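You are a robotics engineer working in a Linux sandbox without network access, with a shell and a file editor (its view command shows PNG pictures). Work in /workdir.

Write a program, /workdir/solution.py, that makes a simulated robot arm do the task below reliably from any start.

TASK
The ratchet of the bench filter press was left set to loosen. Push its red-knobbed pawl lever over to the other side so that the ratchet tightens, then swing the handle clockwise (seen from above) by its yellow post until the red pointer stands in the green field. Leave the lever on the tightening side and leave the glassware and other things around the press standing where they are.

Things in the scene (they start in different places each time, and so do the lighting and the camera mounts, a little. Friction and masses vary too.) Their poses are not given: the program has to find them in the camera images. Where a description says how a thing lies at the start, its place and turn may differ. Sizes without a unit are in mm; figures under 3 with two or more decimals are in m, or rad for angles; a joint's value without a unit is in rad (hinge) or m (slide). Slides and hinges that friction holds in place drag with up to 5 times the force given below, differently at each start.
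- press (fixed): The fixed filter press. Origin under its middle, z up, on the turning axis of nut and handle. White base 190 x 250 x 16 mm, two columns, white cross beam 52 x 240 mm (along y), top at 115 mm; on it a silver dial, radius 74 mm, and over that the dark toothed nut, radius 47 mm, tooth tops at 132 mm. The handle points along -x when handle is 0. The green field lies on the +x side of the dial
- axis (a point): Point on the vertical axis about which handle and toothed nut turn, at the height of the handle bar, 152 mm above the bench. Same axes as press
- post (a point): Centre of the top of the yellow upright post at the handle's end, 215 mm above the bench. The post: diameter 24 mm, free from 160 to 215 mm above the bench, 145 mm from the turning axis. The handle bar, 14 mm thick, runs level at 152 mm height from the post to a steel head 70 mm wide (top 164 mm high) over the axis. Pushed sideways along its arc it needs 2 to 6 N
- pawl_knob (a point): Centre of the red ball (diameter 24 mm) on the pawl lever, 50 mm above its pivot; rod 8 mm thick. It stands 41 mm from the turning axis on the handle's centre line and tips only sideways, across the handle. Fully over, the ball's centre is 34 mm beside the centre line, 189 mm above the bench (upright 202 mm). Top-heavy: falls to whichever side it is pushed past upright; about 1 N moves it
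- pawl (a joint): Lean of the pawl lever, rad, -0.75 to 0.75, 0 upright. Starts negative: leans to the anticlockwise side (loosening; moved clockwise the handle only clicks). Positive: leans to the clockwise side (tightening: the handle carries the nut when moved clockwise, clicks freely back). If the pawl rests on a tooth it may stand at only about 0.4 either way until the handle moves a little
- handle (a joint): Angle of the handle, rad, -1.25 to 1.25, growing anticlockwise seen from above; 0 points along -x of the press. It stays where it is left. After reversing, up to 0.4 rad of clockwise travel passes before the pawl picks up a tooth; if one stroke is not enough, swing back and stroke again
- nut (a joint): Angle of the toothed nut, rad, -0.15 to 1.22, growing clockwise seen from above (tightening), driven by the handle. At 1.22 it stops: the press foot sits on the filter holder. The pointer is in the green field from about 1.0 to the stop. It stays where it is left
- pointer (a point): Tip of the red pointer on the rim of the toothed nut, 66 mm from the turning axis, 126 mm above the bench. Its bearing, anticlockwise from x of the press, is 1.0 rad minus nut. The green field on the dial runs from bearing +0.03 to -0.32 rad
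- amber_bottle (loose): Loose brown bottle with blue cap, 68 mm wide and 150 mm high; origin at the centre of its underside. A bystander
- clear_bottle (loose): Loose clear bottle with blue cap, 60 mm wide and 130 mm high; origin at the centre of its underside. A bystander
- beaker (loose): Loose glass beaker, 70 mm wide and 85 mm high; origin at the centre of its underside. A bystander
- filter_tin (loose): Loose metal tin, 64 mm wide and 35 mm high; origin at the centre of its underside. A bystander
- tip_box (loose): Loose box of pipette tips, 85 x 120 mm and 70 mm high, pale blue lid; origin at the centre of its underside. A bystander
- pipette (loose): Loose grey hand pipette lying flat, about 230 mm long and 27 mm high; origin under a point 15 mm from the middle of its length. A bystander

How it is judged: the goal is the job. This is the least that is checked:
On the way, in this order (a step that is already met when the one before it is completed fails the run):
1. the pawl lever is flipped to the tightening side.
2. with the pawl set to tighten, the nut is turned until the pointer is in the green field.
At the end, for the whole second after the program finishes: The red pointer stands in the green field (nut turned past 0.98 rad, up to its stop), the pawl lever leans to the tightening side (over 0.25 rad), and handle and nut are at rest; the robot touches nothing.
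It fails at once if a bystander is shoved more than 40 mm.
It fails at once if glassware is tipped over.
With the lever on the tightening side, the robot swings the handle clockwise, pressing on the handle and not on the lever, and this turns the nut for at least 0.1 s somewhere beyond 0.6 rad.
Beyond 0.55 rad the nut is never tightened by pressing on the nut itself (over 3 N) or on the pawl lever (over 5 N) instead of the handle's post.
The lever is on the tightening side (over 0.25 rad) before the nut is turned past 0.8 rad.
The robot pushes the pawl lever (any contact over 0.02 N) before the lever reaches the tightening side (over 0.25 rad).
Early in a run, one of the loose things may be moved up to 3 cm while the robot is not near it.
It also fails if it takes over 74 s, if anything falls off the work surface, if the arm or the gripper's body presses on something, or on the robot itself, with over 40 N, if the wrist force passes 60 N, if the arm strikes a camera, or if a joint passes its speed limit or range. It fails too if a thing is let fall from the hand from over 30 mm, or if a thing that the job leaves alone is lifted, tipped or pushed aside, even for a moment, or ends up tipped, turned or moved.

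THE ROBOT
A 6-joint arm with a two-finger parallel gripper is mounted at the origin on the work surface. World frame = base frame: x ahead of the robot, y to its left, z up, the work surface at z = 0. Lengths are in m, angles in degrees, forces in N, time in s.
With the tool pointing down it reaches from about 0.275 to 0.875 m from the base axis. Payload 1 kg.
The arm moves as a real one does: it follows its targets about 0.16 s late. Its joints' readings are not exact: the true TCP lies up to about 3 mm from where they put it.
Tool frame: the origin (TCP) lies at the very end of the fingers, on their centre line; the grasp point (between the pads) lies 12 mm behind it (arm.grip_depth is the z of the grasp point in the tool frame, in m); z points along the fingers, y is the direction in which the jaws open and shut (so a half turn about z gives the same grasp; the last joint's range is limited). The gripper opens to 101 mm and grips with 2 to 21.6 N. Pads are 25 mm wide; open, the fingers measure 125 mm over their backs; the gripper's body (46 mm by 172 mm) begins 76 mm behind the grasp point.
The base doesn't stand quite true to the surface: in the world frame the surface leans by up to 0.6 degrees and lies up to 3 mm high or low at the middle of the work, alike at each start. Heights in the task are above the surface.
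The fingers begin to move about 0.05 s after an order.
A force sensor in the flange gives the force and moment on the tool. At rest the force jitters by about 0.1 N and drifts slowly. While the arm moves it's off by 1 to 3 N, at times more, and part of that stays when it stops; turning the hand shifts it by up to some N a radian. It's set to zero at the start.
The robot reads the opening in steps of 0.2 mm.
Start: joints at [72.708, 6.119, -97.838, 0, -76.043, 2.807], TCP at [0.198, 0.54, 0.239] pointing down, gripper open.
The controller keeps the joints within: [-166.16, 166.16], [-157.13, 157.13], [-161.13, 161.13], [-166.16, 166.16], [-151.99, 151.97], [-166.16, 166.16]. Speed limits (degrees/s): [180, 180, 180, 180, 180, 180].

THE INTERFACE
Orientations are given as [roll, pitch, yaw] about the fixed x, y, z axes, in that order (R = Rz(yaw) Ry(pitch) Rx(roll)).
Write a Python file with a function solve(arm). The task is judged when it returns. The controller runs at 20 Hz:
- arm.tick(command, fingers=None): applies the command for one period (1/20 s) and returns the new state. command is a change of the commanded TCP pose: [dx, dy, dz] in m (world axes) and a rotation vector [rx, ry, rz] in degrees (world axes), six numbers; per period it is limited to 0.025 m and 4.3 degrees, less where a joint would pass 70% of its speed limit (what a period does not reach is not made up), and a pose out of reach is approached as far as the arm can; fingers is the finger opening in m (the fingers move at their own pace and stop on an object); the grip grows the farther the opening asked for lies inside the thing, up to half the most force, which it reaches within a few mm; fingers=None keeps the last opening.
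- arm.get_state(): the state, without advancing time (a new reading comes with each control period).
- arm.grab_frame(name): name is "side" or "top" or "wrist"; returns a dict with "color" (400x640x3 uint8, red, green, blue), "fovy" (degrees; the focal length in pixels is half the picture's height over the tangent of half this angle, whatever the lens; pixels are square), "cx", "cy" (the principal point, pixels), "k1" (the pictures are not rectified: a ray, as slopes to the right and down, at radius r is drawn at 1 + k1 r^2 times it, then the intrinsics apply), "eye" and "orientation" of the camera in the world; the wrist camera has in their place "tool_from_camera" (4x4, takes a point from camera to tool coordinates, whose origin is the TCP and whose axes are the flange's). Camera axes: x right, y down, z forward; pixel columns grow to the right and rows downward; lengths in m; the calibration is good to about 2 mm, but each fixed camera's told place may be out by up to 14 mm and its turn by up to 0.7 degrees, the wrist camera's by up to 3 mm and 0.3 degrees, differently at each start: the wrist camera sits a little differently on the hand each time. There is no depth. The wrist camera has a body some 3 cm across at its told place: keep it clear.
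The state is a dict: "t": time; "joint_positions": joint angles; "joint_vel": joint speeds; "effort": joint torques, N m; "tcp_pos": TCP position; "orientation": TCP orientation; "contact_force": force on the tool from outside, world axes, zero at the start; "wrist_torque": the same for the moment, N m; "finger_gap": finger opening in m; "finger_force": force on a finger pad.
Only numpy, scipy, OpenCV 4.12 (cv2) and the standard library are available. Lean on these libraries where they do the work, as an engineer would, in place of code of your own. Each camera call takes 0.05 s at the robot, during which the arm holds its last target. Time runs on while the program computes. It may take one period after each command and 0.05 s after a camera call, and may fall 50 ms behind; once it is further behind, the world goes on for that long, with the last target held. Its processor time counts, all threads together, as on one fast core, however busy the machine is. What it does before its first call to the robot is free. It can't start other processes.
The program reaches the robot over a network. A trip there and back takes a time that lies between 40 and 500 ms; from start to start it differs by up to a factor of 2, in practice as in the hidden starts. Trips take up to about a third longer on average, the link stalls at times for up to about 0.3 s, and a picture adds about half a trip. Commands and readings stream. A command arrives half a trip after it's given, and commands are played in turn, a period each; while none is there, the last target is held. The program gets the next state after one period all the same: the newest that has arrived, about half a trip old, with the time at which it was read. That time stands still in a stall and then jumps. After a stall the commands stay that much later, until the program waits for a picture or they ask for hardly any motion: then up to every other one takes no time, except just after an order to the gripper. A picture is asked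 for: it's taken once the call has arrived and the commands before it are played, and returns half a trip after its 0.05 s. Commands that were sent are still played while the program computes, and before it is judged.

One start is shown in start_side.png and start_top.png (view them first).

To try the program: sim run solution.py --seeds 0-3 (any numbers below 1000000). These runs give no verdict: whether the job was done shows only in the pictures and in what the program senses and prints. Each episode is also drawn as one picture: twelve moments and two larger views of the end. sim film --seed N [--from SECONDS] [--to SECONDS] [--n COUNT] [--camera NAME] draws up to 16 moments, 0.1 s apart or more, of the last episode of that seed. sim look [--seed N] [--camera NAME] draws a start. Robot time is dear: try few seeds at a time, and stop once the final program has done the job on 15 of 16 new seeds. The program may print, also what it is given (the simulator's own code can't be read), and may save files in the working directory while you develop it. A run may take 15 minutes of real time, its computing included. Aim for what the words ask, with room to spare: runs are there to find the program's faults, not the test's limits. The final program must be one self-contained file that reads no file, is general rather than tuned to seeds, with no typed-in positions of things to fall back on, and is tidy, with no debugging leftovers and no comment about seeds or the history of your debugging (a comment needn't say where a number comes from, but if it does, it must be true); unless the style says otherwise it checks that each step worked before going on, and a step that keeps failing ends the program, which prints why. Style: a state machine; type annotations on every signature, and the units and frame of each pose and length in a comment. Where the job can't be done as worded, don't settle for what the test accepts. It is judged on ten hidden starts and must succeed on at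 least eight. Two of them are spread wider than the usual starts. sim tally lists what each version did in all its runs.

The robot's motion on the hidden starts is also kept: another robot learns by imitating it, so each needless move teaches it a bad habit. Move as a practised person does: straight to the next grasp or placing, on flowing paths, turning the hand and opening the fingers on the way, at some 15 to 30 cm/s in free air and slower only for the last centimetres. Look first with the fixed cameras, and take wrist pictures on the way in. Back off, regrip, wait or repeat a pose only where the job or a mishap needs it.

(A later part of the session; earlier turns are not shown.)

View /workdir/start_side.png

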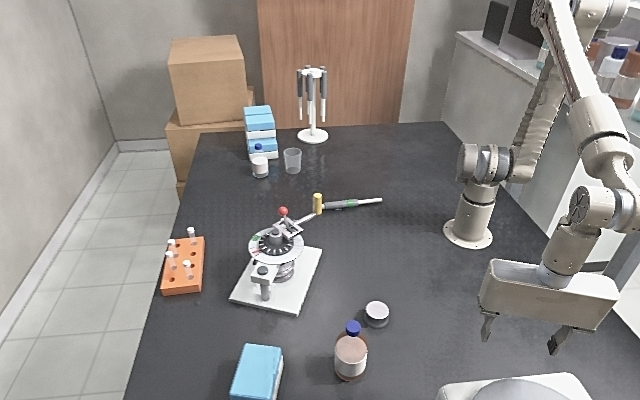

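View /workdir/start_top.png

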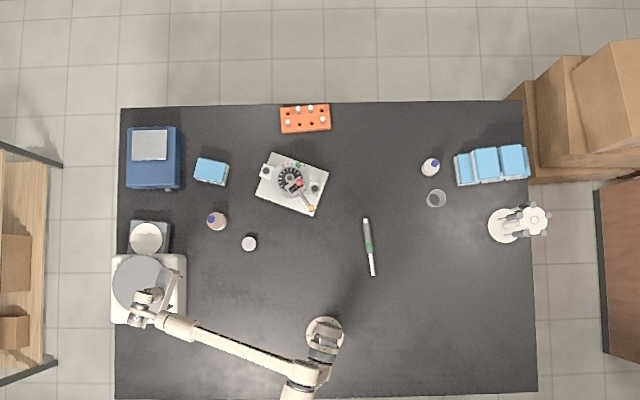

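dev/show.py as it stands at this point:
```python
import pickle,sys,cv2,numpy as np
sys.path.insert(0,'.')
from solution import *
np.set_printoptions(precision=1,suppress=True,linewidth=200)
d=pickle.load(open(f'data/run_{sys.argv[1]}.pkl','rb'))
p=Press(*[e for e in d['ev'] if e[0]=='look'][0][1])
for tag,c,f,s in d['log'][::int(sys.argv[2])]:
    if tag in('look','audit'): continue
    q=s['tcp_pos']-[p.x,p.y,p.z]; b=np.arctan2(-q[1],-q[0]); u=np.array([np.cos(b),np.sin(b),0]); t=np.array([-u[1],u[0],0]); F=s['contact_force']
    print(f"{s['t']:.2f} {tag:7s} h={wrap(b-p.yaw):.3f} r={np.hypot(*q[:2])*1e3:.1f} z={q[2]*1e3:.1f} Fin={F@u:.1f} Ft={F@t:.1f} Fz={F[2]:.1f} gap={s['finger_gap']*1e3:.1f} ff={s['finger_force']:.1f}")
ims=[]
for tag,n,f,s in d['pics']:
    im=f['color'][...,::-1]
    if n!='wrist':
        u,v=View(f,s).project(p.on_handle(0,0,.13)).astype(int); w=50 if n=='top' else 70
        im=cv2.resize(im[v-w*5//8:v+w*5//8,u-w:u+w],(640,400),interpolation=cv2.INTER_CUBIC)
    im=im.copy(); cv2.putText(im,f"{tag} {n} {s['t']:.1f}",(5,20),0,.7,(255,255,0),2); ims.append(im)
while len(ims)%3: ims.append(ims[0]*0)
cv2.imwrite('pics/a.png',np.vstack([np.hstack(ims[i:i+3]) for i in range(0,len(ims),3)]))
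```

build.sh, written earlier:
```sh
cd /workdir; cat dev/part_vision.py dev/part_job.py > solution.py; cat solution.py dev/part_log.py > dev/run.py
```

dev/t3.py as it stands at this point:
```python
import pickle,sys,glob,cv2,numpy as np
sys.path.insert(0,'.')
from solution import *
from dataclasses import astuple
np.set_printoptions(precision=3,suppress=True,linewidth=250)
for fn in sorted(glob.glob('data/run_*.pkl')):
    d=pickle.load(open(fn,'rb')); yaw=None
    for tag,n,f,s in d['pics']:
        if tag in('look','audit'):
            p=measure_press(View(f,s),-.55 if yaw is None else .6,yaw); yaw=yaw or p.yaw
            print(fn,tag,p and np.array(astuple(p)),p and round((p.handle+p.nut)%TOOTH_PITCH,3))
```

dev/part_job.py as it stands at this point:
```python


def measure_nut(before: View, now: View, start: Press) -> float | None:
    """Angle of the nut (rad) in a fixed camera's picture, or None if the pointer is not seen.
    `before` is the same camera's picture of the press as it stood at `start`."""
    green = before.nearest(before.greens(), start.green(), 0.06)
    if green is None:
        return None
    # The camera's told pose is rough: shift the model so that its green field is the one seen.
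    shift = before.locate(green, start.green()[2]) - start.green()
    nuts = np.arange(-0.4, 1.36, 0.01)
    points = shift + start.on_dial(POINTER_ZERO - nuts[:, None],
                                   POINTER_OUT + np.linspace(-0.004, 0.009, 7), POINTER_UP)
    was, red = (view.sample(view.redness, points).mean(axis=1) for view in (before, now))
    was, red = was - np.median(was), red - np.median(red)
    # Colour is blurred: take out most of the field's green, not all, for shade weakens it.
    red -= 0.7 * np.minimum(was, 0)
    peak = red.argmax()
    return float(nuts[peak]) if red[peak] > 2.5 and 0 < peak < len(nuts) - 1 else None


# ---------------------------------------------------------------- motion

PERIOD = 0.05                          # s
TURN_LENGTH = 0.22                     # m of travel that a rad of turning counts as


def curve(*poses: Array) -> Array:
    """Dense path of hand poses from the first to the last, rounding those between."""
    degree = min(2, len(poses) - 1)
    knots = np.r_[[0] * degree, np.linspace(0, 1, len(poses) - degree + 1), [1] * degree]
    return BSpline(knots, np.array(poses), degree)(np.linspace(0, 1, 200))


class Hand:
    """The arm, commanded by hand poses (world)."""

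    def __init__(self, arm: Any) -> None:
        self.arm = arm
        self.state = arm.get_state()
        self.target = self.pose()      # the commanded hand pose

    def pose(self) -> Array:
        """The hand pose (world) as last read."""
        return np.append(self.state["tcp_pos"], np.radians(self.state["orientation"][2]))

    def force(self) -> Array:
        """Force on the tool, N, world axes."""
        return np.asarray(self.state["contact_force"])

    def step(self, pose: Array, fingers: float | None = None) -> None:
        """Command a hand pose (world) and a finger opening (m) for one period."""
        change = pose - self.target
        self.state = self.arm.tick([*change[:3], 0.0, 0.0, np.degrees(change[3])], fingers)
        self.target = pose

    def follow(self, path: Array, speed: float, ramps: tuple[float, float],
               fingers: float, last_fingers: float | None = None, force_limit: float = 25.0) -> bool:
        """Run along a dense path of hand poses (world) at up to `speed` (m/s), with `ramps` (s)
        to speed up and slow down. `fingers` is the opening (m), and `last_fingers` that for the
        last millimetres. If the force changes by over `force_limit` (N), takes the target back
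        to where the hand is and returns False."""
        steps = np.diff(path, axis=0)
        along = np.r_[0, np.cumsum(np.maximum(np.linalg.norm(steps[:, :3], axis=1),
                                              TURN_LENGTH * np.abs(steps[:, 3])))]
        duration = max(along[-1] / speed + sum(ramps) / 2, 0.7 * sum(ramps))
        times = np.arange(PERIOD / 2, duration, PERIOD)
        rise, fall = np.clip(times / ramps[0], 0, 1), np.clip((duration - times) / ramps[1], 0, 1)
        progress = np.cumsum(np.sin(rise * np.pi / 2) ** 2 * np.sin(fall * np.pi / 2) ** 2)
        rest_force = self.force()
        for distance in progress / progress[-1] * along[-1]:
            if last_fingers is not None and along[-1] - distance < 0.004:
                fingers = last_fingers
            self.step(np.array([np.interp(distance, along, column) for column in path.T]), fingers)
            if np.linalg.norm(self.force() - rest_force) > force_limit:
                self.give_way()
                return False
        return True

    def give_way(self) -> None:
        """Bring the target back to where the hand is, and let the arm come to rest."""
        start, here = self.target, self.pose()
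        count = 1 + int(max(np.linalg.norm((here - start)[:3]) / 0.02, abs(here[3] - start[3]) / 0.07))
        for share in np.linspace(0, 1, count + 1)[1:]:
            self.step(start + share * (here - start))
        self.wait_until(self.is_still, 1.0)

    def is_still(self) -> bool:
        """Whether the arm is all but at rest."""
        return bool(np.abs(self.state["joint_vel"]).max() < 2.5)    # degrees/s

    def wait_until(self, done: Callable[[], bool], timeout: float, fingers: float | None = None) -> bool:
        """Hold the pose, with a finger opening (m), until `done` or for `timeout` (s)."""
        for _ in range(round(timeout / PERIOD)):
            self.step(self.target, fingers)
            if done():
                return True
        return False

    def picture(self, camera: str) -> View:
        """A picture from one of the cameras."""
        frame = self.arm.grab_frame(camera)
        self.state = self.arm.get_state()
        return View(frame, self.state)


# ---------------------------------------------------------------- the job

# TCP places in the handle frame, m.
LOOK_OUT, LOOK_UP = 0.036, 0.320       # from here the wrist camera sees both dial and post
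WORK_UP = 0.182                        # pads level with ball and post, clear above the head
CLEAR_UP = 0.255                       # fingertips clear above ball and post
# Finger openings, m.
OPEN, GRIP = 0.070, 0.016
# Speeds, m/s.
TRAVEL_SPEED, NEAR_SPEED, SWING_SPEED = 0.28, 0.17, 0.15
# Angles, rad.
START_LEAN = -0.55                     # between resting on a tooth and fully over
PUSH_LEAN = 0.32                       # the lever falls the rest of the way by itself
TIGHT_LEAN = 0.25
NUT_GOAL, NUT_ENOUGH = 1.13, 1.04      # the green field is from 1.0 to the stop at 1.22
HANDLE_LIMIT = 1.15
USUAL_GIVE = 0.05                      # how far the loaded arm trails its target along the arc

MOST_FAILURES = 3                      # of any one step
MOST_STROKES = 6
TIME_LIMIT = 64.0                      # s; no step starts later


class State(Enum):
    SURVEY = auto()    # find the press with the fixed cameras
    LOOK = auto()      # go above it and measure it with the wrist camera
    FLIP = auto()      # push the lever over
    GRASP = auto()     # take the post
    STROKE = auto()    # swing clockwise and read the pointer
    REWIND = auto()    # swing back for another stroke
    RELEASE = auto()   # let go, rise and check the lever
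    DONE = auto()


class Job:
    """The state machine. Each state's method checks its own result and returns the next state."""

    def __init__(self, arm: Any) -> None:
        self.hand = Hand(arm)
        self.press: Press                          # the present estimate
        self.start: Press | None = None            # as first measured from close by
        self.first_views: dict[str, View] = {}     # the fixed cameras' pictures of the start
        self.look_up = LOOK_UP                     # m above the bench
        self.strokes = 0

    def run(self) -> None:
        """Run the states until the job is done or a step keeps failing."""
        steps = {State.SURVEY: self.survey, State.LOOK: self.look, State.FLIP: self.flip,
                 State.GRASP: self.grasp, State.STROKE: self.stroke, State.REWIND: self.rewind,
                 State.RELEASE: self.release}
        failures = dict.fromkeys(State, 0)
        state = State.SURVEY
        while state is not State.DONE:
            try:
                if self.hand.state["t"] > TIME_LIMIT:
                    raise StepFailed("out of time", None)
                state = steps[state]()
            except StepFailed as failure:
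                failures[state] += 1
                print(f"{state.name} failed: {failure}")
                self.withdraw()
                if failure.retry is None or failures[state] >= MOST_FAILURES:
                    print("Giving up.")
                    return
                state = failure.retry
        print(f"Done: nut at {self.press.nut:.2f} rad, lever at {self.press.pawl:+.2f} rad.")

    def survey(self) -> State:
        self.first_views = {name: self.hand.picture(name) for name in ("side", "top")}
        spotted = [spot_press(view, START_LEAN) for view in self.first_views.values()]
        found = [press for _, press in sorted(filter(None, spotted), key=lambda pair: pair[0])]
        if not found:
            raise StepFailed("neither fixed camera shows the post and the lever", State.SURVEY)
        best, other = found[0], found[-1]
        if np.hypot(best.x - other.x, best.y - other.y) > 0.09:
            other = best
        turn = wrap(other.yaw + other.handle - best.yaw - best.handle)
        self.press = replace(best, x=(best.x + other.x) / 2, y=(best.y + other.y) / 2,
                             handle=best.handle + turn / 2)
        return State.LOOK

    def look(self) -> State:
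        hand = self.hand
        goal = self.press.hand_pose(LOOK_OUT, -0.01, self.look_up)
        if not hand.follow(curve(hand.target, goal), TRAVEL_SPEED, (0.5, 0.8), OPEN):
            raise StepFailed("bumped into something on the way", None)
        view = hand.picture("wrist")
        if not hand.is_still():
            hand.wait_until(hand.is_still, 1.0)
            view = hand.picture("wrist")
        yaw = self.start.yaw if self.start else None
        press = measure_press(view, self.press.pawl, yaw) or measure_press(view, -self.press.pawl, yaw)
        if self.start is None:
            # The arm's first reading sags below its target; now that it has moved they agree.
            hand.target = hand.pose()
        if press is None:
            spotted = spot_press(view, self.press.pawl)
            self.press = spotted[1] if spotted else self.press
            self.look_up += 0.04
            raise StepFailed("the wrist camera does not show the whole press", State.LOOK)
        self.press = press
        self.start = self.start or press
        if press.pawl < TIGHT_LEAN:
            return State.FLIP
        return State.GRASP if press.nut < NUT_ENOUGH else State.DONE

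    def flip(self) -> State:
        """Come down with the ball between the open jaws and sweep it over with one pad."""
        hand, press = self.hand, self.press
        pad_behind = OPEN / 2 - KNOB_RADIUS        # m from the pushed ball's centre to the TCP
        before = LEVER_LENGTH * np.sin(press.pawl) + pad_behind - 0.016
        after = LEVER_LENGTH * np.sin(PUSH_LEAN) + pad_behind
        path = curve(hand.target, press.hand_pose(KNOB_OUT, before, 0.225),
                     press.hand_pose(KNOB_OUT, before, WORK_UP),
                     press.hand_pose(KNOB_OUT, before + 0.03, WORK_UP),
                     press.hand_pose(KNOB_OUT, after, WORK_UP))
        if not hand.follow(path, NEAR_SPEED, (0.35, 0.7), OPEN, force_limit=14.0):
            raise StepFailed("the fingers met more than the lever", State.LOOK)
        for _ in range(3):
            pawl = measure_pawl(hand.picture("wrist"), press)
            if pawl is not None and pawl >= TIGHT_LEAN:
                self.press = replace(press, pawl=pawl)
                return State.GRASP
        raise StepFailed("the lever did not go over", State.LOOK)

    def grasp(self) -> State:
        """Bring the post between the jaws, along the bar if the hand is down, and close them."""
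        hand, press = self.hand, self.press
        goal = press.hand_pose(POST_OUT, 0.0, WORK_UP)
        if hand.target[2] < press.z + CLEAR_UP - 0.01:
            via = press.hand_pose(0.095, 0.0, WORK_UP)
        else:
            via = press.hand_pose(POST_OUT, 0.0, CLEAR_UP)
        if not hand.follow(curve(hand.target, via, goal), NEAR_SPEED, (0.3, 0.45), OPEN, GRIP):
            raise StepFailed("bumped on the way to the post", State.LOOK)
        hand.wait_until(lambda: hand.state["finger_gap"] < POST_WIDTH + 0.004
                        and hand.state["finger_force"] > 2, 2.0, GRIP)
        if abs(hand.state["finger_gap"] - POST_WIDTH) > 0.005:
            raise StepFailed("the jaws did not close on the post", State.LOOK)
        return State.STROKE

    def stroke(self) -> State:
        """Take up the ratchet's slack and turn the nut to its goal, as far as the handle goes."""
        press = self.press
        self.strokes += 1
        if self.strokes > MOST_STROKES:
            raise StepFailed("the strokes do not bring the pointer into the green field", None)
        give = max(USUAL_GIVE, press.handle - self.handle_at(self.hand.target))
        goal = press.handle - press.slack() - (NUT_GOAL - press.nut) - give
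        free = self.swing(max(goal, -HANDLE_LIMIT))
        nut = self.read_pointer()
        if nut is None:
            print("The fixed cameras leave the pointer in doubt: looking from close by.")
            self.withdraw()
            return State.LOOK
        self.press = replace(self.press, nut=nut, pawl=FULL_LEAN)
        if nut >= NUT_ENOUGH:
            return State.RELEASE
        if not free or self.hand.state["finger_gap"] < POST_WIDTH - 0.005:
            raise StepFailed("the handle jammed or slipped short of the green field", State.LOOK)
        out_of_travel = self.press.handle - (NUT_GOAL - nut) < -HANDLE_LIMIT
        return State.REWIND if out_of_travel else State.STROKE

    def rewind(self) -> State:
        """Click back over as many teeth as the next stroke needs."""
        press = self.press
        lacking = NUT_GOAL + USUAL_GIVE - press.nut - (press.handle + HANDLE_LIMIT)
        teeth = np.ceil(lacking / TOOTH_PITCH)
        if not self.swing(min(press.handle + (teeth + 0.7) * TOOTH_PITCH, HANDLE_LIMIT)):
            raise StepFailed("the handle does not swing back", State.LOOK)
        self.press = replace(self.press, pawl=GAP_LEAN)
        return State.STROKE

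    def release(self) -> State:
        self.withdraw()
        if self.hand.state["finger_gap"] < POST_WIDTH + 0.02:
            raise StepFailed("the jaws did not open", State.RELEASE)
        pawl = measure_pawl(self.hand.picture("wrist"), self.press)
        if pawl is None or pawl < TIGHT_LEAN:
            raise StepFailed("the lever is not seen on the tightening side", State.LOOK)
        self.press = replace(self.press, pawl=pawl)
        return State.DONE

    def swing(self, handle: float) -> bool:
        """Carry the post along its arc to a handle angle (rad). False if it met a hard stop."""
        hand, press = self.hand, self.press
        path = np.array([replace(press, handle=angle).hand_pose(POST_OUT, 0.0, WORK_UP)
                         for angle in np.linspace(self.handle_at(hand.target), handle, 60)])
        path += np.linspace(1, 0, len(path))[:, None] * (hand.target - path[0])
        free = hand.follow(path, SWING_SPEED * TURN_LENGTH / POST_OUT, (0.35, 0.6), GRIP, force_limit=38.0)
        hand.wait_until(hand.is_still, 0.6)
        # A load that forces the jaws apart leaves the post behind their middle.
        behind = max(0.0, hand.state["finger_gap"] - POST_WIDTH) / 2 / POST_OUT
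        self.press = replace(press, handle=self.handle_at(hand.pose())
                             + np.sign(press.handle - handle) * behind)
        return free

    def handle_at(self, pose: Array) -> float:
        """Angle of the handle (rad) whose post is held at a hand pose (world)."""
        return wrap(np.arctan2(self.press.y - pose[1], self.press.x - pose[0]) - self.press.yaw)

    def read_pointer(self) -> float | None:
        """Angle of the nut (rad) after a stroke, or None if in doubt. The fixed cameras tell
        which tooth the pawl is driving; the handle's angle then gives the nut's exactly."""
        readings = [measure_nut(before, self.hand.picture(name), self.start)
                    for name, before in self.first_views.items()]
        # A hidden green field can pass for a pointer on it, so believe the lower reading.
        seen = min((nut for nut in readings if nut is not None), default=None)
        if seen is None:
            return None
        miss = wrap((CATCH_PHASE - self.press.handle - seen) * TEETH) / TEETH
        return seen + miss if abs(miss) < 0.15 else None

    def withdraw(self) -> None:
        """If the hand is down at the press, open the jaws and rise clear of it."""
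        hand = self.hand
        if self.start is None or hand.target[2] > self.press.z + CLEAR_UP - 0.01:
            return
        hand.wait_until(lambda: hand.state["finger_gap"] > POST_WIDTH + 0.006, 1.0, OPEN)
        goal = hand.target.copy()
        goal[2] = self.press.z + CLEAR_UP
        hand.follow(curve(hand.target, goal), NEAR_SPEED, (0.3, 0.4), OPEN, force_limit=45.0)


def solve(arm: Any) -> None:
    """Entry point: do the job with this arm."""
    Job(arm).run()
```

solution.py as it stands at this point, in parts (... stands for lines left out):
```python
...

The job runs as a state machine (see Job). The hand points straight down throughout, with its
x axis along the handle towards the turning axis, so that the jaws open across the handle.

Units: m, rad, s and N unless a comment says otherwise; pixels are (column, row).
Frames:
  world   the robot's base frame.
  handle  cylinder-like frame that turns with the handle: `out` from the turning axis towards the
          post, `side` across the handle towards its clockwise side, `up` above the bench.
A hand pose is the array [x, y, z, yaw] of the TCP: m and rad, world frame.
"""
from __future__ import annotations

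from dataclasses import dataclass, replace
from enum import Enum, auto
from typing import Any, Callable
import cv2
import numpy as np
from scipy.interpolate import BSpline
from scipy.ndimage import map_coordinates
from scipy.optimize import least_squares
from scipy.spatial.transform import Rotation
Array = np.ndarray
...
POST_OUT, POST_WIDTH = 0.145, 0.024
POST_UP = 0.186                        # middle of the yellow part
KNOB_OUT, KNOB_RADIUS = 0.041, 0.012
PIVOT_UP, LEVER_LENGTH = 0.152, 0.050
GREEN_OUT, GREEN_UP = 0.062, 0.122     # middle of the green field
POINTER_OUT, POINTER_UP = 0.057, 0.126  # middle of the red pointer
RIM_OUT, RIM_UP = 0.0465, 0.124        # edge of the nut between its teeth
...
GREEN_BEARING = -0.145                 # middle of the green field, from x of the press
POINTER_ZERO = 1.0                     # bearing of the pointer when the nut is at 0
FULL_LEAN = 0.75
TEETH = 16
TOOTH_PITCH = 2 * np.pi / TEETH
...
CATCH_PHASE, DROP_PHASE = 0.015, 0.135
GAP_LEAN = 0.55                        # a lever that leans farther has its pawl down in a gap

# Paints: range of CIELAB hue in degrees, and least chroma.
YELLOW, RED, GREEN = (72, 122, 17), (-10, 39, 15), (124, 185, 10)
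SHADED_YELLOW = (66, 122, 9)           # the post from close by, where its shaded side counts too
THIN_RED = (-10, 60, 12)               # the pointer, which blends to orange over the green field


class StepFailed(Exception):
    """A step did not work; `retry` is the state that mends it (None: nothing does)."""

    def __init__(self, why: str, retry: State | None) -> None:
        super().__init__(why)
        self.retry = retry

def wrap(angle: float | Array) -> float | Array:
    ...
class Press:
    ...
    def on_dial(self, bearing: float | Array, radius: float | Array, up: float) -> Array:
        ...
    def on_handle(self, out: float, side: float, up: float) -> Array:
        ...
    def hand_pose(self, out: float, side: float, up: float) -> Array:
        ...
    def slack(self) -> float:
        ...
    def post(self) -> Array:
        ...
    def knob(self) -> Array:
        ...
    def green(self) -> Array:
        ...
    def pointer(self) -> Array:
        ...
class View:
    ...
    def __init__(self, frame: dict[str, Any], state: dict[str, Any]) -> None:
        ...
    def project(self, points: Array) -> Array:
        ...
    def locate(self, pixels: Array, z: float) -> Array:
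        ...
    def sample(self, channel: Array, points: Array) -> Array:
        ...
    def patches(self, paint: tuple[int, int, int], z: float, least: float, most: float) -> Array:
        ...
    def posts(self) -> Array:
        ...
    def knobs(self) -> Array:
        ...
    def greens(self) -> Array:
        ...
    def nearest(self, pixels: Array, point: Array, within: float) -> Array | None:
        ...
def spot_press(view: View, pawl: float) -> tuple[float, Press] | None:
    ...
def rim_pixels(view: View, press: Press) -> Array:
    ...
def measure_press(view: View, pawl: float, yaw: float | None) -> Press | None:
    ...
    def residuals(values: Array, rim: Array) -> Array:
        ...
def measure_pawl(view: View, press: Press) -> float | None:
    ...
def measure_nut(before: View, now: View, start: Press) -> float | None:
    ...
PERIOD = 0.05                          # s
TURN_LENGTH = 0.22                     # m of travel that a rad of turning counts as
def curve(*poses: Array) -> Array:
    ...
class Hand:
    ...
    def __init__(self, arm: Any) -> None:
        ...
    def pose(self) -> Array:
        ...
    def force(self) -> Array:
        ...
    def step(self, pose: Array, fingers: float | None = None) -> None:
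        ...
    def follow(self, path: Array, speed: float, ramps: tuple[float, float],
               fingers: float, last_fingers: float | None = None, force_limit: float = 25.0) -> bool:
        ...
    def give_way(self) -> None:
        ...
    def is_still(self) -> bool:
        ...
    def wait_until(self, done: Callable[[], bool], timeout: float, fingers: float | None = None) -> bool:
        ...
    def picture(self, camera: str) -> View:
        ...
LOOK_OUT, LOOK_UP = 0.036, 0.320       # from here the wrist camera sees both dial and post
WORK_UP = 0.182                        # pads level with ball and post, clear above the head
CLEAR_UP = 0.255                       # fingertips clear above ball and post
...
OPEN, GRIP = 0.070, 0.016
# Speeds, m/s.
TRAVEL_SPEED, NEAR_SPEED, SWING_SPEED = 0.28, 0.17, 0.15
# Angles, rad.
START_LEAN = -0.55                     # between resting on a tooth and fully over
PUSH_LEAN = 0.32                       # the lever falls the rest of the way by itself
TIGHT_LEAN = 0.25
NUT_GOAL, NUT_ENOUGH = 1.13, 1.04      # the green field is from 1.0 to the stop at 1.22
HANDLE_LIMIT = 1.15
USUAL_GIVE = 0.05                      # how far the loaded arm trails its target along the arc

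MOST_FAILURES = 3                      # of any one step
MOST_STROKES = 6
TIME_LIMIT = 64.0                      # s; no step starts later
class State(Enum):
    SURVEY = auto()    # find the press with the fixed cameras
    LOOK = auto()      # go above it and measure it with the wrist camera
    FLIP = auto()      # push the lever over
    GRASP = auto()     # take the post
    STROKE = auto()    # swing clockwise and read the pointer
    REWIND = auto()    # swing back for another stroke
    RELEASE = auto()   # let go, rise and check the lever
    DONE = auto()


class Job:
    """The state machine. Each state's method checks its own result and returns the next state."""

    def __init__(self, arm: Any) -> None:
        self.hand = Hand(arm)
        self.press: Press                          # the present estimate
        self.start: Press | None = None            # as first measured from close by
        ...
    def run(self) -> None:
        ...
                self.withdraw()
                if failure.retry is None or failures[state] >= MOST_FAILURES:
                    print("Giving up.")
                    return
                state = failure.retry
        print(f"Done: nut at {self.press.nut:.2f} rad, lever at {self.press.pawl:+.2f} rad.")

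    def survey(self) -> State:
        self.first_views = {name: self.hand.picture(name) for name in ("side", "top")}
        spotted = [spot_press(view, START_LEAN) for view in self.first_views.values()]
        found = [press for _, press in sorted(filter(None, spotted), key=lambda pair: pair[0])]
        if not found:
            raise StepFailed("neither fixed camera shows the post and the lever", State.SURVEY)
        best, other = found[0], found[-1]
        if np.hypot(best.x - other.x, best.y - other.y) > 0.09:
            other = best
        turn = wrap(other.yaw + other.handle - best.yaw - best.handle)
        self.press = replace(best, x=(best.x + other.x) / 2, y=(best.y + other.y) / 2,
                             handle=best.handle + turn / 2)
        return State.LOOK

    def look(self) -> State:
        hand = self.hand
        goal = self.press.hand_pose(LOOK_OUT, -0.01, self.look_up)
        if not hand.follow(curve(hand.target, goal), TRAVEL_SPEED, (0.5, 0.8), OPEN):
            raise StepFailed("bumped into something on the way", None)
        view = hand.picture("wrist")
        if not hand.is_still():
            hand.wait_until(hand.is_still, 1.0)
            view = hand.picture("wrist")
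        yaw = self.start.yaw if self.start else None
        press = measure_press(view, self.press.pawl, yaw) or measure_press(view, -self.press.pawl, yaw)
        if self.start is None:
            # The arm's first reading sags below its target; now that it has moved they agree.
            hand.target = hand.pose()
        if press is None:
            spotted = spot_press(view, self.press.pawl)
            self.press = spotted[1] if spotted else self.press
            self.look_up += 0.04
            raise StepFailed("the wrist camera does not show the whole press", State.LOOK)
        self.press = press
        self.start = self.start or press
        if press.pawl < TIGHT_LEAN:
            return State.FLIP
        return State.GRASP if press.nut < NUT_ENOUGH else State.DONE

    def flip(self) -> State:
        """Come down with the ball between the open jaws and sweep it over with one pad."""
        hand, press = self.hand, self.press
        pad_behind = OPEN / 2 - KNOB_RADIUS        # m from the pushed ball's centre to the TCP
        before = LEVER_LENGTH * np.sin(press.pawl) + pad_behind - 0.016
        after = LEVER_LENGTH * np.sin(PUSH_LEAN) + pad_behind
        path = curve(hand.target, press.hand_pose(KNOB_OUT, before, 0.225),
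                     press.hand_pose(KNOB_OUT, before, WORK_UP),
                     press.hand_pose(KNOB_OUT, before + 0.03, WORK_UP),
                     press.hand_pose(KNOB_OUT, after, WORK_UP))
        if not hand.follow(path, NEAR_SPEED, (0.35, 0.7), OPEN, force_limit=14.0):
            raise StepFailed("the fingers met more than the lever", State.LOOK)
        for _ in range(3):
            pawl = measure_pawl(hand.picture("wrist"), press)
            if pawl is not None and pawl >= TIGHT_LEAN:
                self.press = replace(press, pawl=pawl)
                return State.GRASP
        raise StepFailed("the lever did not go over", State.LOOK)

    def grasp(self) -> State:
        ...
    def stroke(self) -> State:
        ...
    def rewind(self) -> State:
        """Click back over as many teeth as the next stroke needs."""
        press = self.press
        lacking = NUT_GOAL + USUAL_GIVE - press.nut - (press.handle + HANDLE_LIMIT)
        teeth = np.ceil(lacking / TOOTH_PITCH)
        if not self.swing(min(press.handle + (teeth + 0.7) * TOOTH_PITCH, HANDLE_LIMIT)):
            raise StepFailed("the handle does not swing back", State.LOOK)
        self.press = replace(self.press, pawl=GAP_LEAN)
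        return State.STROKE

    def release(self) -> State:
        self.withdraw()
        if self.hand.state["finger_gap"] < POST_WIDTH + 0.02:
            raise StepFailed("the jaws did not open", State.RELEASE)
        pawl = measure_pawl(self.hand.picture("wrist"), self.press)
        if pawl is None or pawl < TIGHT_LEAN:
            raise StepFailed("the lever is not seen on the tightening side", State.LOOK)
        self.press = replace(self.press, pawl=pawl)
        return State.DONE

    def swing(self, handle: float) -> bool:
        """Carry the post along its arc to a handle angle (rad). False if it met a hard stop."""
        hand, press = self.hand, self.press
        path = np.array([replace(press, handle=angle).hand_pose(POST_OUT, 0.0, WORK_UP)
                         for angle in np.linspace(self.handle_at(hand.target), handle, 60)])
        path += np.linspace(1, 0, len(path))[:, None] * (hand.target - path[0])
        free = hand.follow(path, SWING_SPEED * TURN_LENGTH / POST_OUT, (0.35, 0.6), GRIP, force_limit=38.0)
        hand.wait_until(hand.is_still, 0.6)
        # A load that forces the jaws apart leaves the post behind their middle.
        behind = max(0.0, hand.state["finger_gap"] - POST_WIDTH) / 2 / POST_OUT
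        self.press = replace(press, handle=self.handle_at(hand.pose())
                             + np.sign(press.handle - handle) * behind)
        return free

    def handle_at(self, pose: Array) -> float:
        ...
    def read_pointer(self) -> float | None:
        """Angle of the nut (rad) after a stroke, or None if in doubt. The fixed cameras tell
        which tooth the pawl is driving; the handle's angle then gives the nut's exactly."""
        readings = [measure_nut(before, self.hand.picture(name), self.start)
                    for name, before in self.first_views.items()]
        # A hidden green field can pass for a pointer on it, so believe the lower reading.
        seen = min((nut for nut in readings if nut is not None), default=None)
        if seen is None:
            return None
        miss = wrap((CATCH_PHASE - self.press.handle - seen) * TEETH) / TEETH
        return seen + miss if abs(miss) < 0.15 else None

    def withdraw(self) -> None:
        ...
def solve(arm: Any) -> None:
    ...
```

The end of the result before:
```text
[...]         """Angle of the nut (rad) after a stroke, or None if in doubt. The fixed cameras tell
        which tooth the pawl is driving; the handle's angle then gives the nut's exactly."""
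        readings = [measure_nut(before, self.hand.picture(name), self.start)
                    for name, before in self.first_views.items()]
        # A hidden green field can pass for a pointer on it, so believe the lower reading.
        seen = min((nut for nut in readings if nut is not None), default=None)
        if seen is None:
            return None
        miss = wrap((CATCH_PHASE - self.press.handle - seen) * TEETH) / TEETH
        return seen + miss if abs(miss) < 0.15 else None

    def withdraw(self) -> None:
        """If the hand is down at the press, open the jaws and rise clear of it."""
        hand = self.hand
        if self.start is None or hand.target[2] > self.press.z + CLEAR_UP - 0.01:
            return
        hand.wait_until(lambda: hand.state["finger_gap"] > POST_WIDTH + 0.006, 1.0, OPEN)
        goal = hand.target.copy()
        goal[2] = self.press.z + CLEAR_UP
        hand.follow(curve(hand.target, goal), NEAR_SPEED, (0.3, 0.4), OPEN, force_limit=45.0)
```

```bash
cd /workdir; python3 - <<'E'
v=open('dev/part_vision.py').read(); j=open('dev/part_job.py').read()
a=v.index('class StepFailed'); b=v.index('def wrap'); blk=v[a:b]; v=v[:a]+v[b:]
j=j.replace('class Job:',blk+'class Job:')
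v=v.replace('''  handle  cylinder-like frame that turns with the handle: `out` from the turning axis towards the
          post, `side` across the handle towards its clockwise side, `up` above the bench.''','''  handle  turns with the handle: `out` from the turning axis towards the post, `side` across
          the handle towards its clockwise side, `up` above the bench.''')
j=j.replace('NUT_GOAL, NUT_ENOUGH = 1.13','NUT_GOAL, NUT_ENOUGH = 1.12')
j=j.replace('''    def survey(self) -> State:
''','''    def survey(self) -> State:
        """Place the press roughly: the mean of both fixed cameras if they agree, else the better."""
''').replace('''    def look(self) -> State:
''','''    def look(self) -> State:
        """Go above the lever, measure the press, and choose what is still to do."""
''').replace('''    def release(self) -> State:
''','''    def release(self) -> State:
        """Let go, rise clear, and see that the lever stayed on the tightening side."""
''')
j=j.replace("+ pad_behind - 0.016\n","+ pad_behind - 0.016    # m, handle frame's side\n").replace("np.sin(PUSH_LEAN) + pad_behind\n","np.sin(PUSH_LEAN) + pad_behind              # likewise\n")
j=j.replace("        self.press = replace(self.press, pawl=GAP_LEAN)\n","        self.press = replace(self.press, pawl=GAP_LEAN)    # no longer known to be down in a gap\n")
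j=j.replace("gives the nut's exactly","gives the nut's closely")
j=j.replace("        path += np.linspace(1, 0,","        # Start from the present target and merge into the arc on the way.\n        path += np.linspace(1, 0,")
open('dev/part_vision.py','w').write(v); open('dev/part_job.py','w').write(j)
E
sh dev/build.sh; sim run solution.py --seeds 100-107 | grep -v printed
```

View /workdir/pics/part_0_5.png

```text
seed 100: ran (12.16 s, 0.36 s of it while the program computed)
  peaks (forces smoothed over 0.04 s; joint_speed as a share of its limit): {'wrist_N': 13.3, 'joint_speed': 0.44}
    Done: nut at 1.09 rad, lever at +0.75 rad.
seed 101: ran (15.94 s, 0.33 s of it while the program computed)
  peaks (forces smoothed over 0.04 s; joint_speed as a share of its limit): {'wrist_N': 21.96, 'joint_speed': 0.23}
    FLIP failed: the fingers met more than the lever
    FLIP failed: the fingers met more than the lever
    FLIP failed: the fingers met more than the lever
    Giving up.
seed 102: ran (11.87 s, 0.12 s of it while the program computed)
  peaks (forces smoothed over 0.04 s; joint_speed as a share of its limit): {'wrist_N': 7.78, 'joint_speed': 0.45}
    Done: nut at 1.12 rad, lever at +0.70 rad.
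seed 103: ran (12.12 s, 0.35 s of it while the program computed)
  peaks (forces smoothed over 0.04 s; joint_speed as a share of its limit): {'wrist_N': 9.33, 'joint_speed': 0.42}
    Done: nut at 1.13 rad, lever at +0.75 rad.
seed 104: ran (14.37 s, 0.08 s of it while the program computed)
  peaks (forces smoothed over 0.04 s; joint_speed as a share of its limit): {'wrist_N': 16.37, 'joint_speed': 0.43}
    FLIP failed: the fingers met more than the lever
    Done: nut at 1.14 rad, lever at +0.73 rad.
seed 105: ran (12.01 s, 0.17 s of it while the program computed)
  peaks (forces smoothed over 0.04 s; joint_speed as a share of its limit): {'wrist_N': 9.27, 'joint_speed': 0.45}
    Done: nut at 1.12 rad, lever at +0.68 rad.
seed 106: ran (13.0 s, 0.23 s of it while the program computed)
  peaks (forces smoothed over 0.04 s; joint_speed as a share of its limit): {'wrist_N': 10.33, 'joint_speed': 0.45}
    Done: nut at 1.10 rad, lever at +0.75 rad.
seed 107: ran (12.15 s, 0.11 s of it while the program computed)
  peaks (forces smoothed over 0.04 s; joint_speed as a share of its limit): {'wrist_N': 6.71, 'joint_speed': 0.47}
    Done: nut at 1.13 rad, lever at +0.73 rad.
seed 100 drawn, picture: /workdir/pics/film_29_100.png
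seed 101 drawn, picture: /workdir/pics/film_29_101.png
seed 102 drawn, picture: /workdir/pics/film_29_102.png
seed 103 drawn, picture: /workdir/pics/film_29_103.png
seed 104 drawn, picture: /workdir/pics/film_29_104.png
seed 105 drawn, picture: /workdir/pics/film_29_105.png
seed 106 drawn, picture: /workdir/pics/film_29_106.png
seed 107 drawn, picture: /workdir/pics/film_29_107.png
8 run
```

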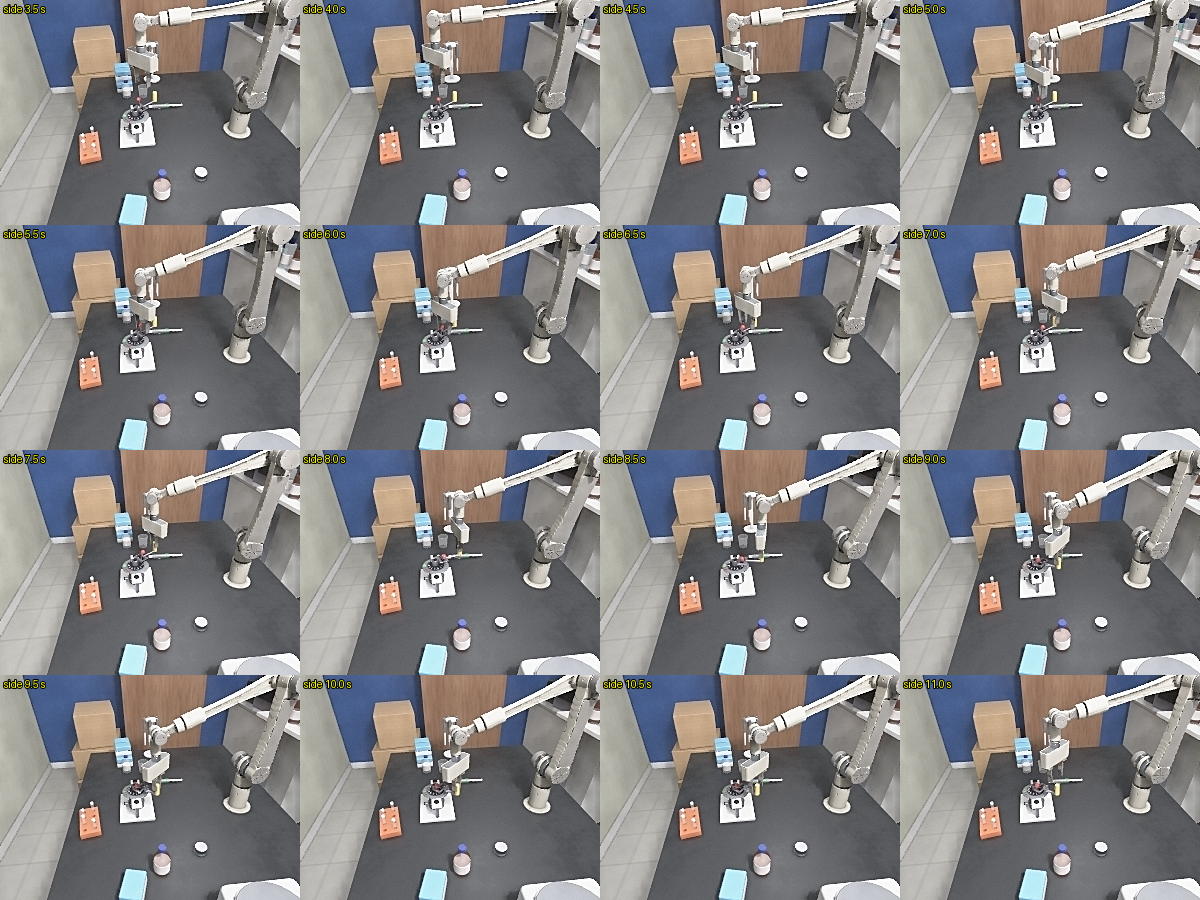

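```bash
cd /workdir; sim run dev/run.py --seeds 101 | tee /tmp/o1;  sim run dev/run.py --seeds 104 | tee /tmp/o2; T=$(grep -oP 'tag \K\d+' /tmp/o2); python3 dev/show.py $T 1 | sed -n 12,45p; cp pics/a.png pics/b.png; T=$(grep -oP 'tag \K\d+' /tmp/o1); python3 dev/show.py $T 1 | sed -n 12,55p; sim film --seed 101 --from 4.8 --to 6.3 --n 12 --camera wrist
```

```text
seed 101: ran (15.34 s)
  peaks (forces smoothed over 0.04 s; joint_speed as a share of its limit): {'wrist_N': 17.75, 'joint_speed': 0.45}
  printed:
    0.24 survey [ 0.564 -0.048  0.    -0.093  0.611  0.    -0.55 ] 0.219
    3.69 look [ 0.554 -0.032  0.008 -0.168  0.733  0.291 -0.712] 0.238
    5.74 flip [ 0.554 -0.032  0.008 -0.168  0.733  0.291 -0.712] 0.238
    FLIP failed: the fingers met more than the lever
    7.55 look [ 0.554 -0.031  0.009 -0.168  0.737  0.288  0.56 ] 0.239
    9.30 grasp [ 0.554 -0.031  0.009 -0.168  0.737  0.288  0.56 ] 0.239
    11.61 stroke [ 0.554 -0.031  0.009 -0.168 -0.315  1.115  0.75 ] 0.015
    12.77 release [ 0.554 -0.031  0.009 -0.168 -0.315  1.115  0.725] 0.015
    Done: nut at 1.12 rad, lever at +0.73 rad.
    AUDIT [ 0.554 -0.029  0.006 -0.168 -0.317  1.126  0.714] 0.024137302697908813
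    tag 23308
seed 101 drawn, picture: /workdir/pics/film_30_101.png
1 run
seed 104: ran (15.78 s, 0.17 s of it while the program computed)
  peaks (forces smoothed over 0.04 s; joint_speed as a share of its limit): {'wrist_N': 16.97, 'joint_speed': 0.43}
  printed:
    0.38 survey [ 0.611 -0.014  0.     0.029  0.682  0.    -0.55 ] 0.289
    3.76 look [ 0.62  -0.008  0.01  -0.038  0.778  0.234 -0.68 ] 0.227
    5.81 flip [ 0.62  -0.008  0.01  -0.038  0.778  0.234 -0.68 ] 0.227
    FLIP failed: the fingers met more than the lever
    7.67 look [ 0.62  -0.007  0.011 -0.038  0.777  0.23   0.583] 0.221
    9.62 grasp [ 0.62  -0.007  0.011 -0.038  0.777  0.23   0.583] 0.221
    11.89 stroke [ 0.62  -0.007  0.011 -0.038 -0.343  1.144  0.75 ] 0.015
    13.07 release [ 0.62  -0.007  0.011 -0.038 -0.343  1.144  0.725] 0.015
    Done: nut at 1.14 rad, lever at +0.73 rad.
    AUDIT [ 0.62  -0.005  0.009 -0.038 -0.351  1.172  0.694] 0.035700371640920325
    tag 29236
seed 104 drawn, picture: /workdir/pics/film_31_104.png
1 run
4.36 flip    h=1.091 r=46.2 z=282.1 Fin=-1.1 Ft=0.5 Fz=-0.2 gap=70.1 ff=0.0
4.40 flip    h=1.115 r=46.4 z=275.1 Fin=-1.3 Ft=-0.0 Fz=-0.5 gap=70.1 ff=0.0
4.46 flip    h=1.153 r=46.6 z=265.5 Fin=-1.2 Ft=-1.0 Fz=-0.4 gap=70.1 ff=0.0
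4.52 flip    h=1.192 r=46.9 z=256.1 Fin=-1.4 Ft=0.6 Fz=0.0 gap=70.1 ff=0.0
4.55 flip    h=1.214 r=47.0 z=250.8 Fin=-1.1 Ft=0.2 Fz=0.3 gap=70.1 ff=0.0
4.60 flip    h=1.245 r=47.3 z=242.5 Fin=-0.5 Ft=0.0 Fz=-0.3 gap=70.1 ff=0.0
4.66 flip    h=1.277 r=47.7 z=232.9 Fin=-0.3 Ft=0.5 Fz=-0.2 gap=70.1 ff=0.0
4.71 flip    h=1.301 r=48.0 z=224.5 Fin=-0.4 Ft=1.1 Fz=0.2 gap=70.1 ff=0.0
4.77 flip    h=1.322 r=48.3 z=214.7 Fin=-0.8 Ft=0.9 Fz=1.3 gap=70.1 ff=0.0
4.81 flip    h=1.326 r=48.3 z=207.7 Fin=-1.3 Ft=-0.7 Fz=1.2 gap=70.1 ff=0.0
4.86 flip    h=1.305 r=48.2 z=199.4 Fin=-1.4 Ft=-0.4 Fz=-0.3 gap=70.1 ff=0.0
4.91 flip    h=1.234 r=47.4 z=191.9 Fin=-1.8 Ft=-0.2 Fz=-0.4 gap=70.1 ff=0.0
4.96 flip    h=1.115 r=45.4 z=186.2 Fin=-1.0 Ft=-0.3 Fz=-0.9 gap=70.1 ff=0.0
5.01 flip    h=0.991 r=43.6 z=183.6 Fin=-2.6 Ft=0.3 Fz=1.9 gap=70.1 ff=2.9
5.06 flip    h=0.938 r=42.9 z=185.8 Fin=-2.8 Ft=-5.0 Fz=1.6 gap=70.1 ff=1.6
5.10 flip    h=0.857 r=42.4 z=188.3 Fin=-4.5 Ft=-5.1 Fz=4.2 gap=70.1 ff=2.7
5.16 flip    h=0.730 r=42.2 z=191.8 Fin=-5.5 Ft=-5.3 Fz=7.9 gap=70.1 ff=3.7
5.21 flip    h=0.636 r=42.5 z=193.8 Fin=-4.8 Ft=-7.4 Fz=9.5 gap=70.1 ff=4.7
5.26 flip    h=0.539 r=43.3 z=195.6 Fin=-5.2 Ft=-7.3 Fz=11.0 gap=70.1 ff=5.1
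5.30 flip    h=0.459 r=44.2 z=196.9 Fin=-6.5 Ft=-7.8 Fz=12.8 gap=70.1 ff=5.3
5.36 flip    h=0.367 r=45.8 z=198.2 Fin=-5.6 Ft=-8.2 Fz=14.5 gap=70.1 ff=5.7
5.41 flip    h=0.310 r=47.1 z=198.8 Fin=-5.4 Ft=-7.5 Fz=14.7 gap=70.1 ff=5.9
5.46 flip    h=0.265 r=48.2 z=199.3 Fin=-5.7 Ft=-6.5 Fz=15.0 gap=70.1 ff=5.9
5.51 flip    h=0.240 r=48.8 z=199.6 Fin=-5.5 Ft=-4.5 Fz=13.2 gap=70.1 ff=5.0
5.56 flip    h=0.202 r=45.2 z=197.6 Fin=1.2 Ft=1.0 Fz=0.2 gap=70.1 ff=0.0
5.62 flip    h=0.234 r=46.5 z=192.2 Fin=0.4 Ft=0.9 Fz=-2.3 gap=70.1 ff=0.0
5.66 flip    h=0.311 r=48.6 z=191.2 Fin=-2.8 Ft=-1.5 Fz=-1.3 gap=70.1 ff=0.0
5.71 flip    h=0.389 r=46.2 z=193.4 Fin=-1.2 Ft=-1.0 Fz=-0.5 gap=70.1 ff=0.0
5.76 flip    h=0.413 r=43.7 z=196.4 Fin=-0.2 Ft=-0.6 Fz=0.3 gap=70.1 ff=0.0
5.81 flip    h=0.430 r=43.4 z=197.7 Fin=-0.2 Ft=-0.1 Fz=-0.1 gap=70.1 ff=0.0
5.87 flip    h=0.456 r=43.6 z=197.2 Fin=-0.6 Ft=-0.3 Fz=-0.1 gap=70.1 ff=0.0
5.91 flip    h=0.457 r=44.1 z=196.4 Fin=-0.2 Ft=-0.3 Fz=-0.3 gap=70.1 ff=0.0
5.96 flip    h=0.455 r=44.4 z=196.0 Fin=-0.6 Ft=0.3 Fz=-0.6 gap=70.1 ff=0.0
6.01 flip    h=0.465 r=44.1 z=196.3 Fin=-0.5 Ft=-0.2 Fz=-0.7 gap=70.1 ff=0.0
4.29 flip    h=1.377 r=46.6 z=292.3 Fin=2.1 Ft=-2.5 Fz=0.6 gap=70.1 ff=0.0
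4.33 flip    h=1.383 r=46.6 z=288.1 Fin=2.9 Ft=-2.1 Fz=1.0 gap=70.1 ff=0.0
4.39 flip    h=1.372 r=46.9 z=279.2 Fin=1.8 Ft=-2.4 Fz=1.6 gap=70.1 ff=0.0
4.44 flip    h=1.352 r=47.3 z=270.1 Fin=1.9 Ft=-1.8 Fz=-0.8 gap=70.1 ff=0.0
4.49 flip    h=1.337 r=47.7 z=261.1 Fin=1.8 Ft=-1.8 Fz=-1.4 gap=70.1 ff=0.0
4.53 flip    h=1.331 r=47.9 z=254.2 Fin=1.8 Ft=-1.0 Fz=0.4 gap=70.1 ff=0.0
4.58 flip    h=1.328 r=48.1 z=246.1 Fin=1.9 Ft=-1.5 Fz=0.7 gap=70.1 ff=0.0
4.64 flip    h=1.325 r=48.3 z=236.5 Fin=1.7 Ft=-2.1 Fz=0.8 gap=70.1 ff=0.0
4.68 flip    h=1.320 r=48.5 z=229.4 Fin=2.0 Ft=-2.0 Fz=0.5 gap=70.1 ff=0.0
4.74 flip    h=1.314 r=48.7 z=219.4 Fin=1.3 Ft=-2.3 Fz=0.8 gap=70.1 ff=0.0
4.78 flip    h=1.310 r=48.8 z=212.2 Fin=2.1 Ft=-2.0 Fz=-0.6 gap=70.1 ff=0.0
4.84 flip    h=1.295 r=48.9 z=202.4 Fin=1.3 Ft=-2.3 Fz=0.7 gap=70.1 ff=0.0
4.89 flip    h=1.245 r=48.2 z=194.5 Fin=1.5 Ft=-3.9 Fz=0.0 gap=70.1 ff=0.0
4.94 flip    h=1.139 r=46.4 z=188.1 Fin=1.4 Ft=-2.3 Fz=-0.7 gap=70.1 ff=0.0
4.99 flip    h=1.003 r=44.3 z=184.1 Fin=2.4 Ft=-1.7 Fz=-1.2 gap=70.1 ff=0.0
5.04 flip    h=0.947 r=43.5 z=184.3 Fin=-1.4 Ft=-6.7 Fz=1.3 gap=70.1 ff=2.2
5.08 flip    h=0.879 r=42.7 z=187.1 Fin=-1.7 Ft=-7.1 Fz=3.7 gap=70.1 ff=2.5
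5.14 flip    h=0.755 r=42.1 z=190.8 Fin=-3.3 Ft=-8.3 Fz=8.2 gap=70.1 ff=4.3
5.19 flip    h=0.659 r=42.1 z=193.2 Fin=-3.5 Ft=-9.6 Fz=11.2 gap=70.1 ff=5.3
5.24 flip    h=0.564 r=42.6 z=195.2 Fin=-3.6 Ft=-10.0 Fz=13.1 gap=70.1 ff=6.0
5.29 flip    h=0.461 r=43.3 z=197.0 Fin=-4.0 Ft=-10.7 Fz=13.6 gap=70.1 ff=5.0
5.33 flip    h=0.212 r=41.4 z=194.5 Fin=6.2 Ft=1.1 Fz=2.8 gap=70.1 ff=0.0
5.39 flip    h=-0.008 r=51.3 z=184.3 Fin=2.3 Ft=5.4 Fz=-2.6 gap=70.1 ff=0.0
5.44 flip    h=0.076 r=56.4 z=180.5 Fin=-1.6 Ft=1.4 Fz=-3.7 gap=70.1 ff=0.0
5.49 flip    h=0.187 r=50.0 z=183.5 Fin=3.0 Ft=1.5 Fz=-2.9 gap=70.1 ff=0.0
5.54 flip    h=0.357 r=43.0 z=189.1 Fin=4.7 Ft=-0.7 Fz=-0.9 gap=70.1 ff=0.0
5.58 flip    h=0.494 r=41.4 z=192.4 Fin=2.6 Ft=-1.6 Fz=0.8 gap=70.1 ff=0.0
5.64 flip    h=0.580 r=41.1 z=193.2 Fin=3.2 Ft=-0.6 Fz=0.2 gap=70.1 ff=0.0
5.69 flip    h=0.613 r=41.9 z=192.2 Fin=3.2 Ft=0.6 Fz=-0.5 gap=70.1 ff=0.0
5.74 flip    h=0.638 r=42.8 z=191.7 Fin=2.4 Ft=-0.4 Fz=-0.3 gap=70.1 ff=0.0
5.79 flip    h=0.654 r=42.6 z=192.0 Fin=2.4 Ft=-0.4 Fz=-0.3 gap=70.1 ff=0.0
5.84 flip    h=0.664 r=42.2 z=192.6 Fin=2.6 Ft=-0.3 Fz=0.0 gap=70.1 ff=0.0
5.88 flip    h=0.671 r=42.1 z=193.0 Fin=2.5 Ft=-0.6 Fz=0.2 gap=70.1 ff=0.0
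5.94 flip    h=0.673 r=42.1 z=193.1 Fin=2.3 Ft=-0.2 Fz=0.4 gap=70.1 ff=0.0
5.98 flip    h=0.671 r=42.2 z=193.1 Fin=2.3 Ft=-0.5 Fz=-0.2 gap=70.1 ff=0.0
6.04 flip    h=0.670 r=42.4 z=193.4 Fin=2.3 Ft=0.1 Fz=-0.1 gap=70.1 ff=0.0
6.09 flip    h=0.667 r=42.7 z=194.5 Fin=2.3 Ft=0.0 Fz=-0.8 gap=70.1 ff=0.0
6.14 flip    h=0.662 r=43.1 z=197.2 Fin=2.1 Ft=-0.3 Fz=-0.4 gap=70.1 ff=0.0
6.19 flip    h=0.662 r=43.1 z=202.1 Fin=2.2 Ft=0.0 Fz=-1.6 gap=70.1 ff=0.0
6.24 flip    h=0.670 r=42.6 z=208.9 Fin=2.1 Ft=-0.2 Fz=-1.3 gap=70.1 ff=0.0
6.29 flip    h=0.679 r=42.0 z=216.9 Fin=3.7 Ft=-0.7 Fz=-0.8 gap=70.1 ff=0.0
6.34 flip    h=0.687 r=41.5 z=225.2 Fin=3.5 Ft=-0.6 Fz=0.1 gap=70.1 ff=0.0
6.39 flip    h=0.693 r=41.2 z=232.9 Fin=3.1 Ft=-0.3 Fz=0.6 gap=70.1 ff=0.0
6.44 flip    h=0.695 r=41.1 z=239.7 Fin=2.5 Ft=-1.7 Fz=-0.5 gap=70.1 ff=0.0
picture: /workdir/pics/part_1_101.png
```

```bash
cd /workdir; cat > dev/t6.py <<'E'
import pickle,sys,glob,numpy as np
sys.path.insert(0,'.')
from solution import *
np.set_printoptions(precision=1,suppress=True,linewidth=250)
def circ(v,p,z):
    q=v.locate(rim_pixels(v,p),z+RIM_UP)[:,:2]
    return least_squares(lambda x:1e3*(np.linalg.norm(q-x[:2],axis=1)-x[2]),[p.x,p.y,.046],loss='soft_l1',f_scale=.3).x
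for fn in sorted(glob.glob('data/run_*.pkl')):
    d=pickle.load(open(fn,'rb')); P={}
    for tag,n,f,s in d['pics']: P.setdefault(tag,View(f,s))
    if 'flip' not in P: continue
    p=measure_press(P['look'],-.55,None); a,b=circ(P['look'],p,p.z),circ(P['flip'],p,p.z)
    da,db=[P[k].eye[2]-p.z-RIM_UP for k in('look','flip')]
    dz=(a[2]-b[2])/(a[2]/da-b[2]/db)
    h=p.yaw+p.handle; e=(b-a)[:2]
    print(fn,f'z={p.z*1e3:.1f} two-view correction {dz*1e3:.1f} r {a[2]*1e3:.2f} {b[2]*1e3:.2f} in {1e3*e@[np.cos(h),np.sin(h)]:.1f} side {1e3*e@[-np.sin(h),np.cos(h)]:.1f}')
E
python3 dev/t6.py
python3 - <<'E'
j=open('dev/part_job.py').read()
a=j.index('    def follow'); b=j.index('    def give_way')
j=j[:a]+'''    def follow(self, path: Array, speed: float | Array, ramps: tuple[float, float],
               fingers: float, last_fingers: float | None = None, force_limit: float = 25.0) -> bool:
        """Run along a dense path of hand poses (world) at up to `speed` (m/s, one value or one
        per step of the path), with `ramps` (s) to speed up and slow down. `fingers` is the opening
        (m), and `last_fingers` that for the last millimetres. If the force changes by over
        `force_limit` (N), takes the target back to where the hand is and returns False."""
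        steps = np.diff(path, axis=0)
        lengths = np.maximum(np.linalg.norm(steps[:, :3], axis=1), TURN_LENGTH * np.abs(steps[:, 3]))
        along = np.r_[0, np.cumsum(lengths / speed)]       # s, without the ramps
        duration = max(along[-1] + sum(ramps) / 2, 0.7 * sum(ramps))
        times = np.arange(PERIOD / 2, duration, PERIOD)
        rise, fall = np.clip(times / ramps[0], 0, 1), np.clip((duration - times) / ramps[1], 0, 1)
        progress = np.cumsum(np.sin(rise * np.pi / 2) ** 2 * np.sin(fall * np.pi / 2) ** 2)
        rest_force = self.force()
        for reached in progress / progress[-1] * along[-1]:
            pose = np.array([np.interp(reached, along, column) for column in path.T])
            if last_fingers is not None and np.linalg.norm((path[-1] - pose)[:3]) < 0.004:
                fingers = last_fingers
            self.step(pose, fingers)
            if np.linalg.norm(self.force() - rest_force) > force_limit:
                self.give_way()
                return False
        return True

'''+j[b:]
a=j.index('        """Come down with the ball'); b=j.index('            raise StepFailed("the fingers met')
j=j[:a]+'''        """Come down with the ball between the open jaws and carry it over with one pad. The pad
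        rises with the ball: pushing level, its friction would lock a lever that leans far."""
        hand, press = self.hand, self.press
        leans = np.linspace(press.pawl, PUSH_LEAN, 7)
        # Where the TCP is while the pad touches the ball: m, handle frame. The ball's turning
        # lifts its touching side a little more than its centre.
        sides = LEVER_LENGTH * np.sin(leans) + OPEN / 2 - KNOB_RADIUS
        ups = (PIVOT_UP + LEVER_LENGTH * np.cos(leans) - TIP_BELOW_BALL
               + KNOB_RADIUS / 2 * np.minimum(leans, 0))
        run_up = [(sides[0] - RUN_UP, 0.225), (sides[0] - RUN_UP, ups[0])]
        path = curve(hand.target, *(press.hand_pose(KNOB_OUT, side, up)
                                    for side, up in [*run_up, *zip(sides, ups)]))
        speeds = np.interp(path[1:, 2] - press.z, [0.195, 0.245], [PUSH_SPEED, DESCENT_SPEED])
        if not hand.follow(path, speeds, (0.35, 0.4), OPEN, force_limit=14.0):
'''+j[b:]
j=j.replace('''# Finger openings, m.''','''TIP_BELOW_BALL = 0.012                 # keeps the ball on the middle of the pad
RUN_UP = 0.018                         # between pad and ball on the way down
# Finger openings, m.''')
j=j.replace("TRAVEL_SPEED, NEAR_SPEED, SWING_SPEED = 0.28, 0.17, 0.15","TRAVEL_SPEED, DESCENT_SPEED, NEAR_SPEED, SWING_SPEED, PUSH_SPEED = 0.28, 0.22, 0.17, 0.15, 0.09")
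open('dev/part_job.py','w').write(j)
E
sh dev/build.sh
```

```text
data/run_1510.pkl z=5.2 two-view correction -3.9 r 45.58 45.25 in -2.1 side 4.0
data/run_15762.pkl z=4.6 two-view correction -3.1 r 46.11 45.84 in -0.9 side 2.9
data/run_22599.pkl z=7.7 two-view correction 3.8 r 46.35 46.70 in -1.6 side 2.1
data/run_33802.pkl z=8.3 two-view correction -2.0 r 45.90 45.73 in 0.3 side 3.0
data/run_48762.pkl z=7.1 two-view correction -1.9 r 45.83 45.67 in -1.1 side 2.1
data/run_51933.pkl z=8.5 two-view correction 0.2 r 45.89 45.91 in 0.1 side 2.6
data/run_58754.pkl z=4.7 two-view correction -3.8 r 46.36 46.03 in -1.3 side 3.0
data/run_70258.pkl z=6.8 two-view correction -2.6 r 46.33 46.10 in -0.1 side 2.8
data/run_74541.pkl z=8.3 two-view correction -2.9 r 46.25 45.99 in 0.2 side 2.8
data/run_79754.pkl z=6.7 two-view correction 0.7 r 46.24 46.31 in -0.8 side 2.6
data/run_90035.pkl z=5.4 two-view correction -7.9 r 45.93 45.26 in -0.8 side 2.2
```

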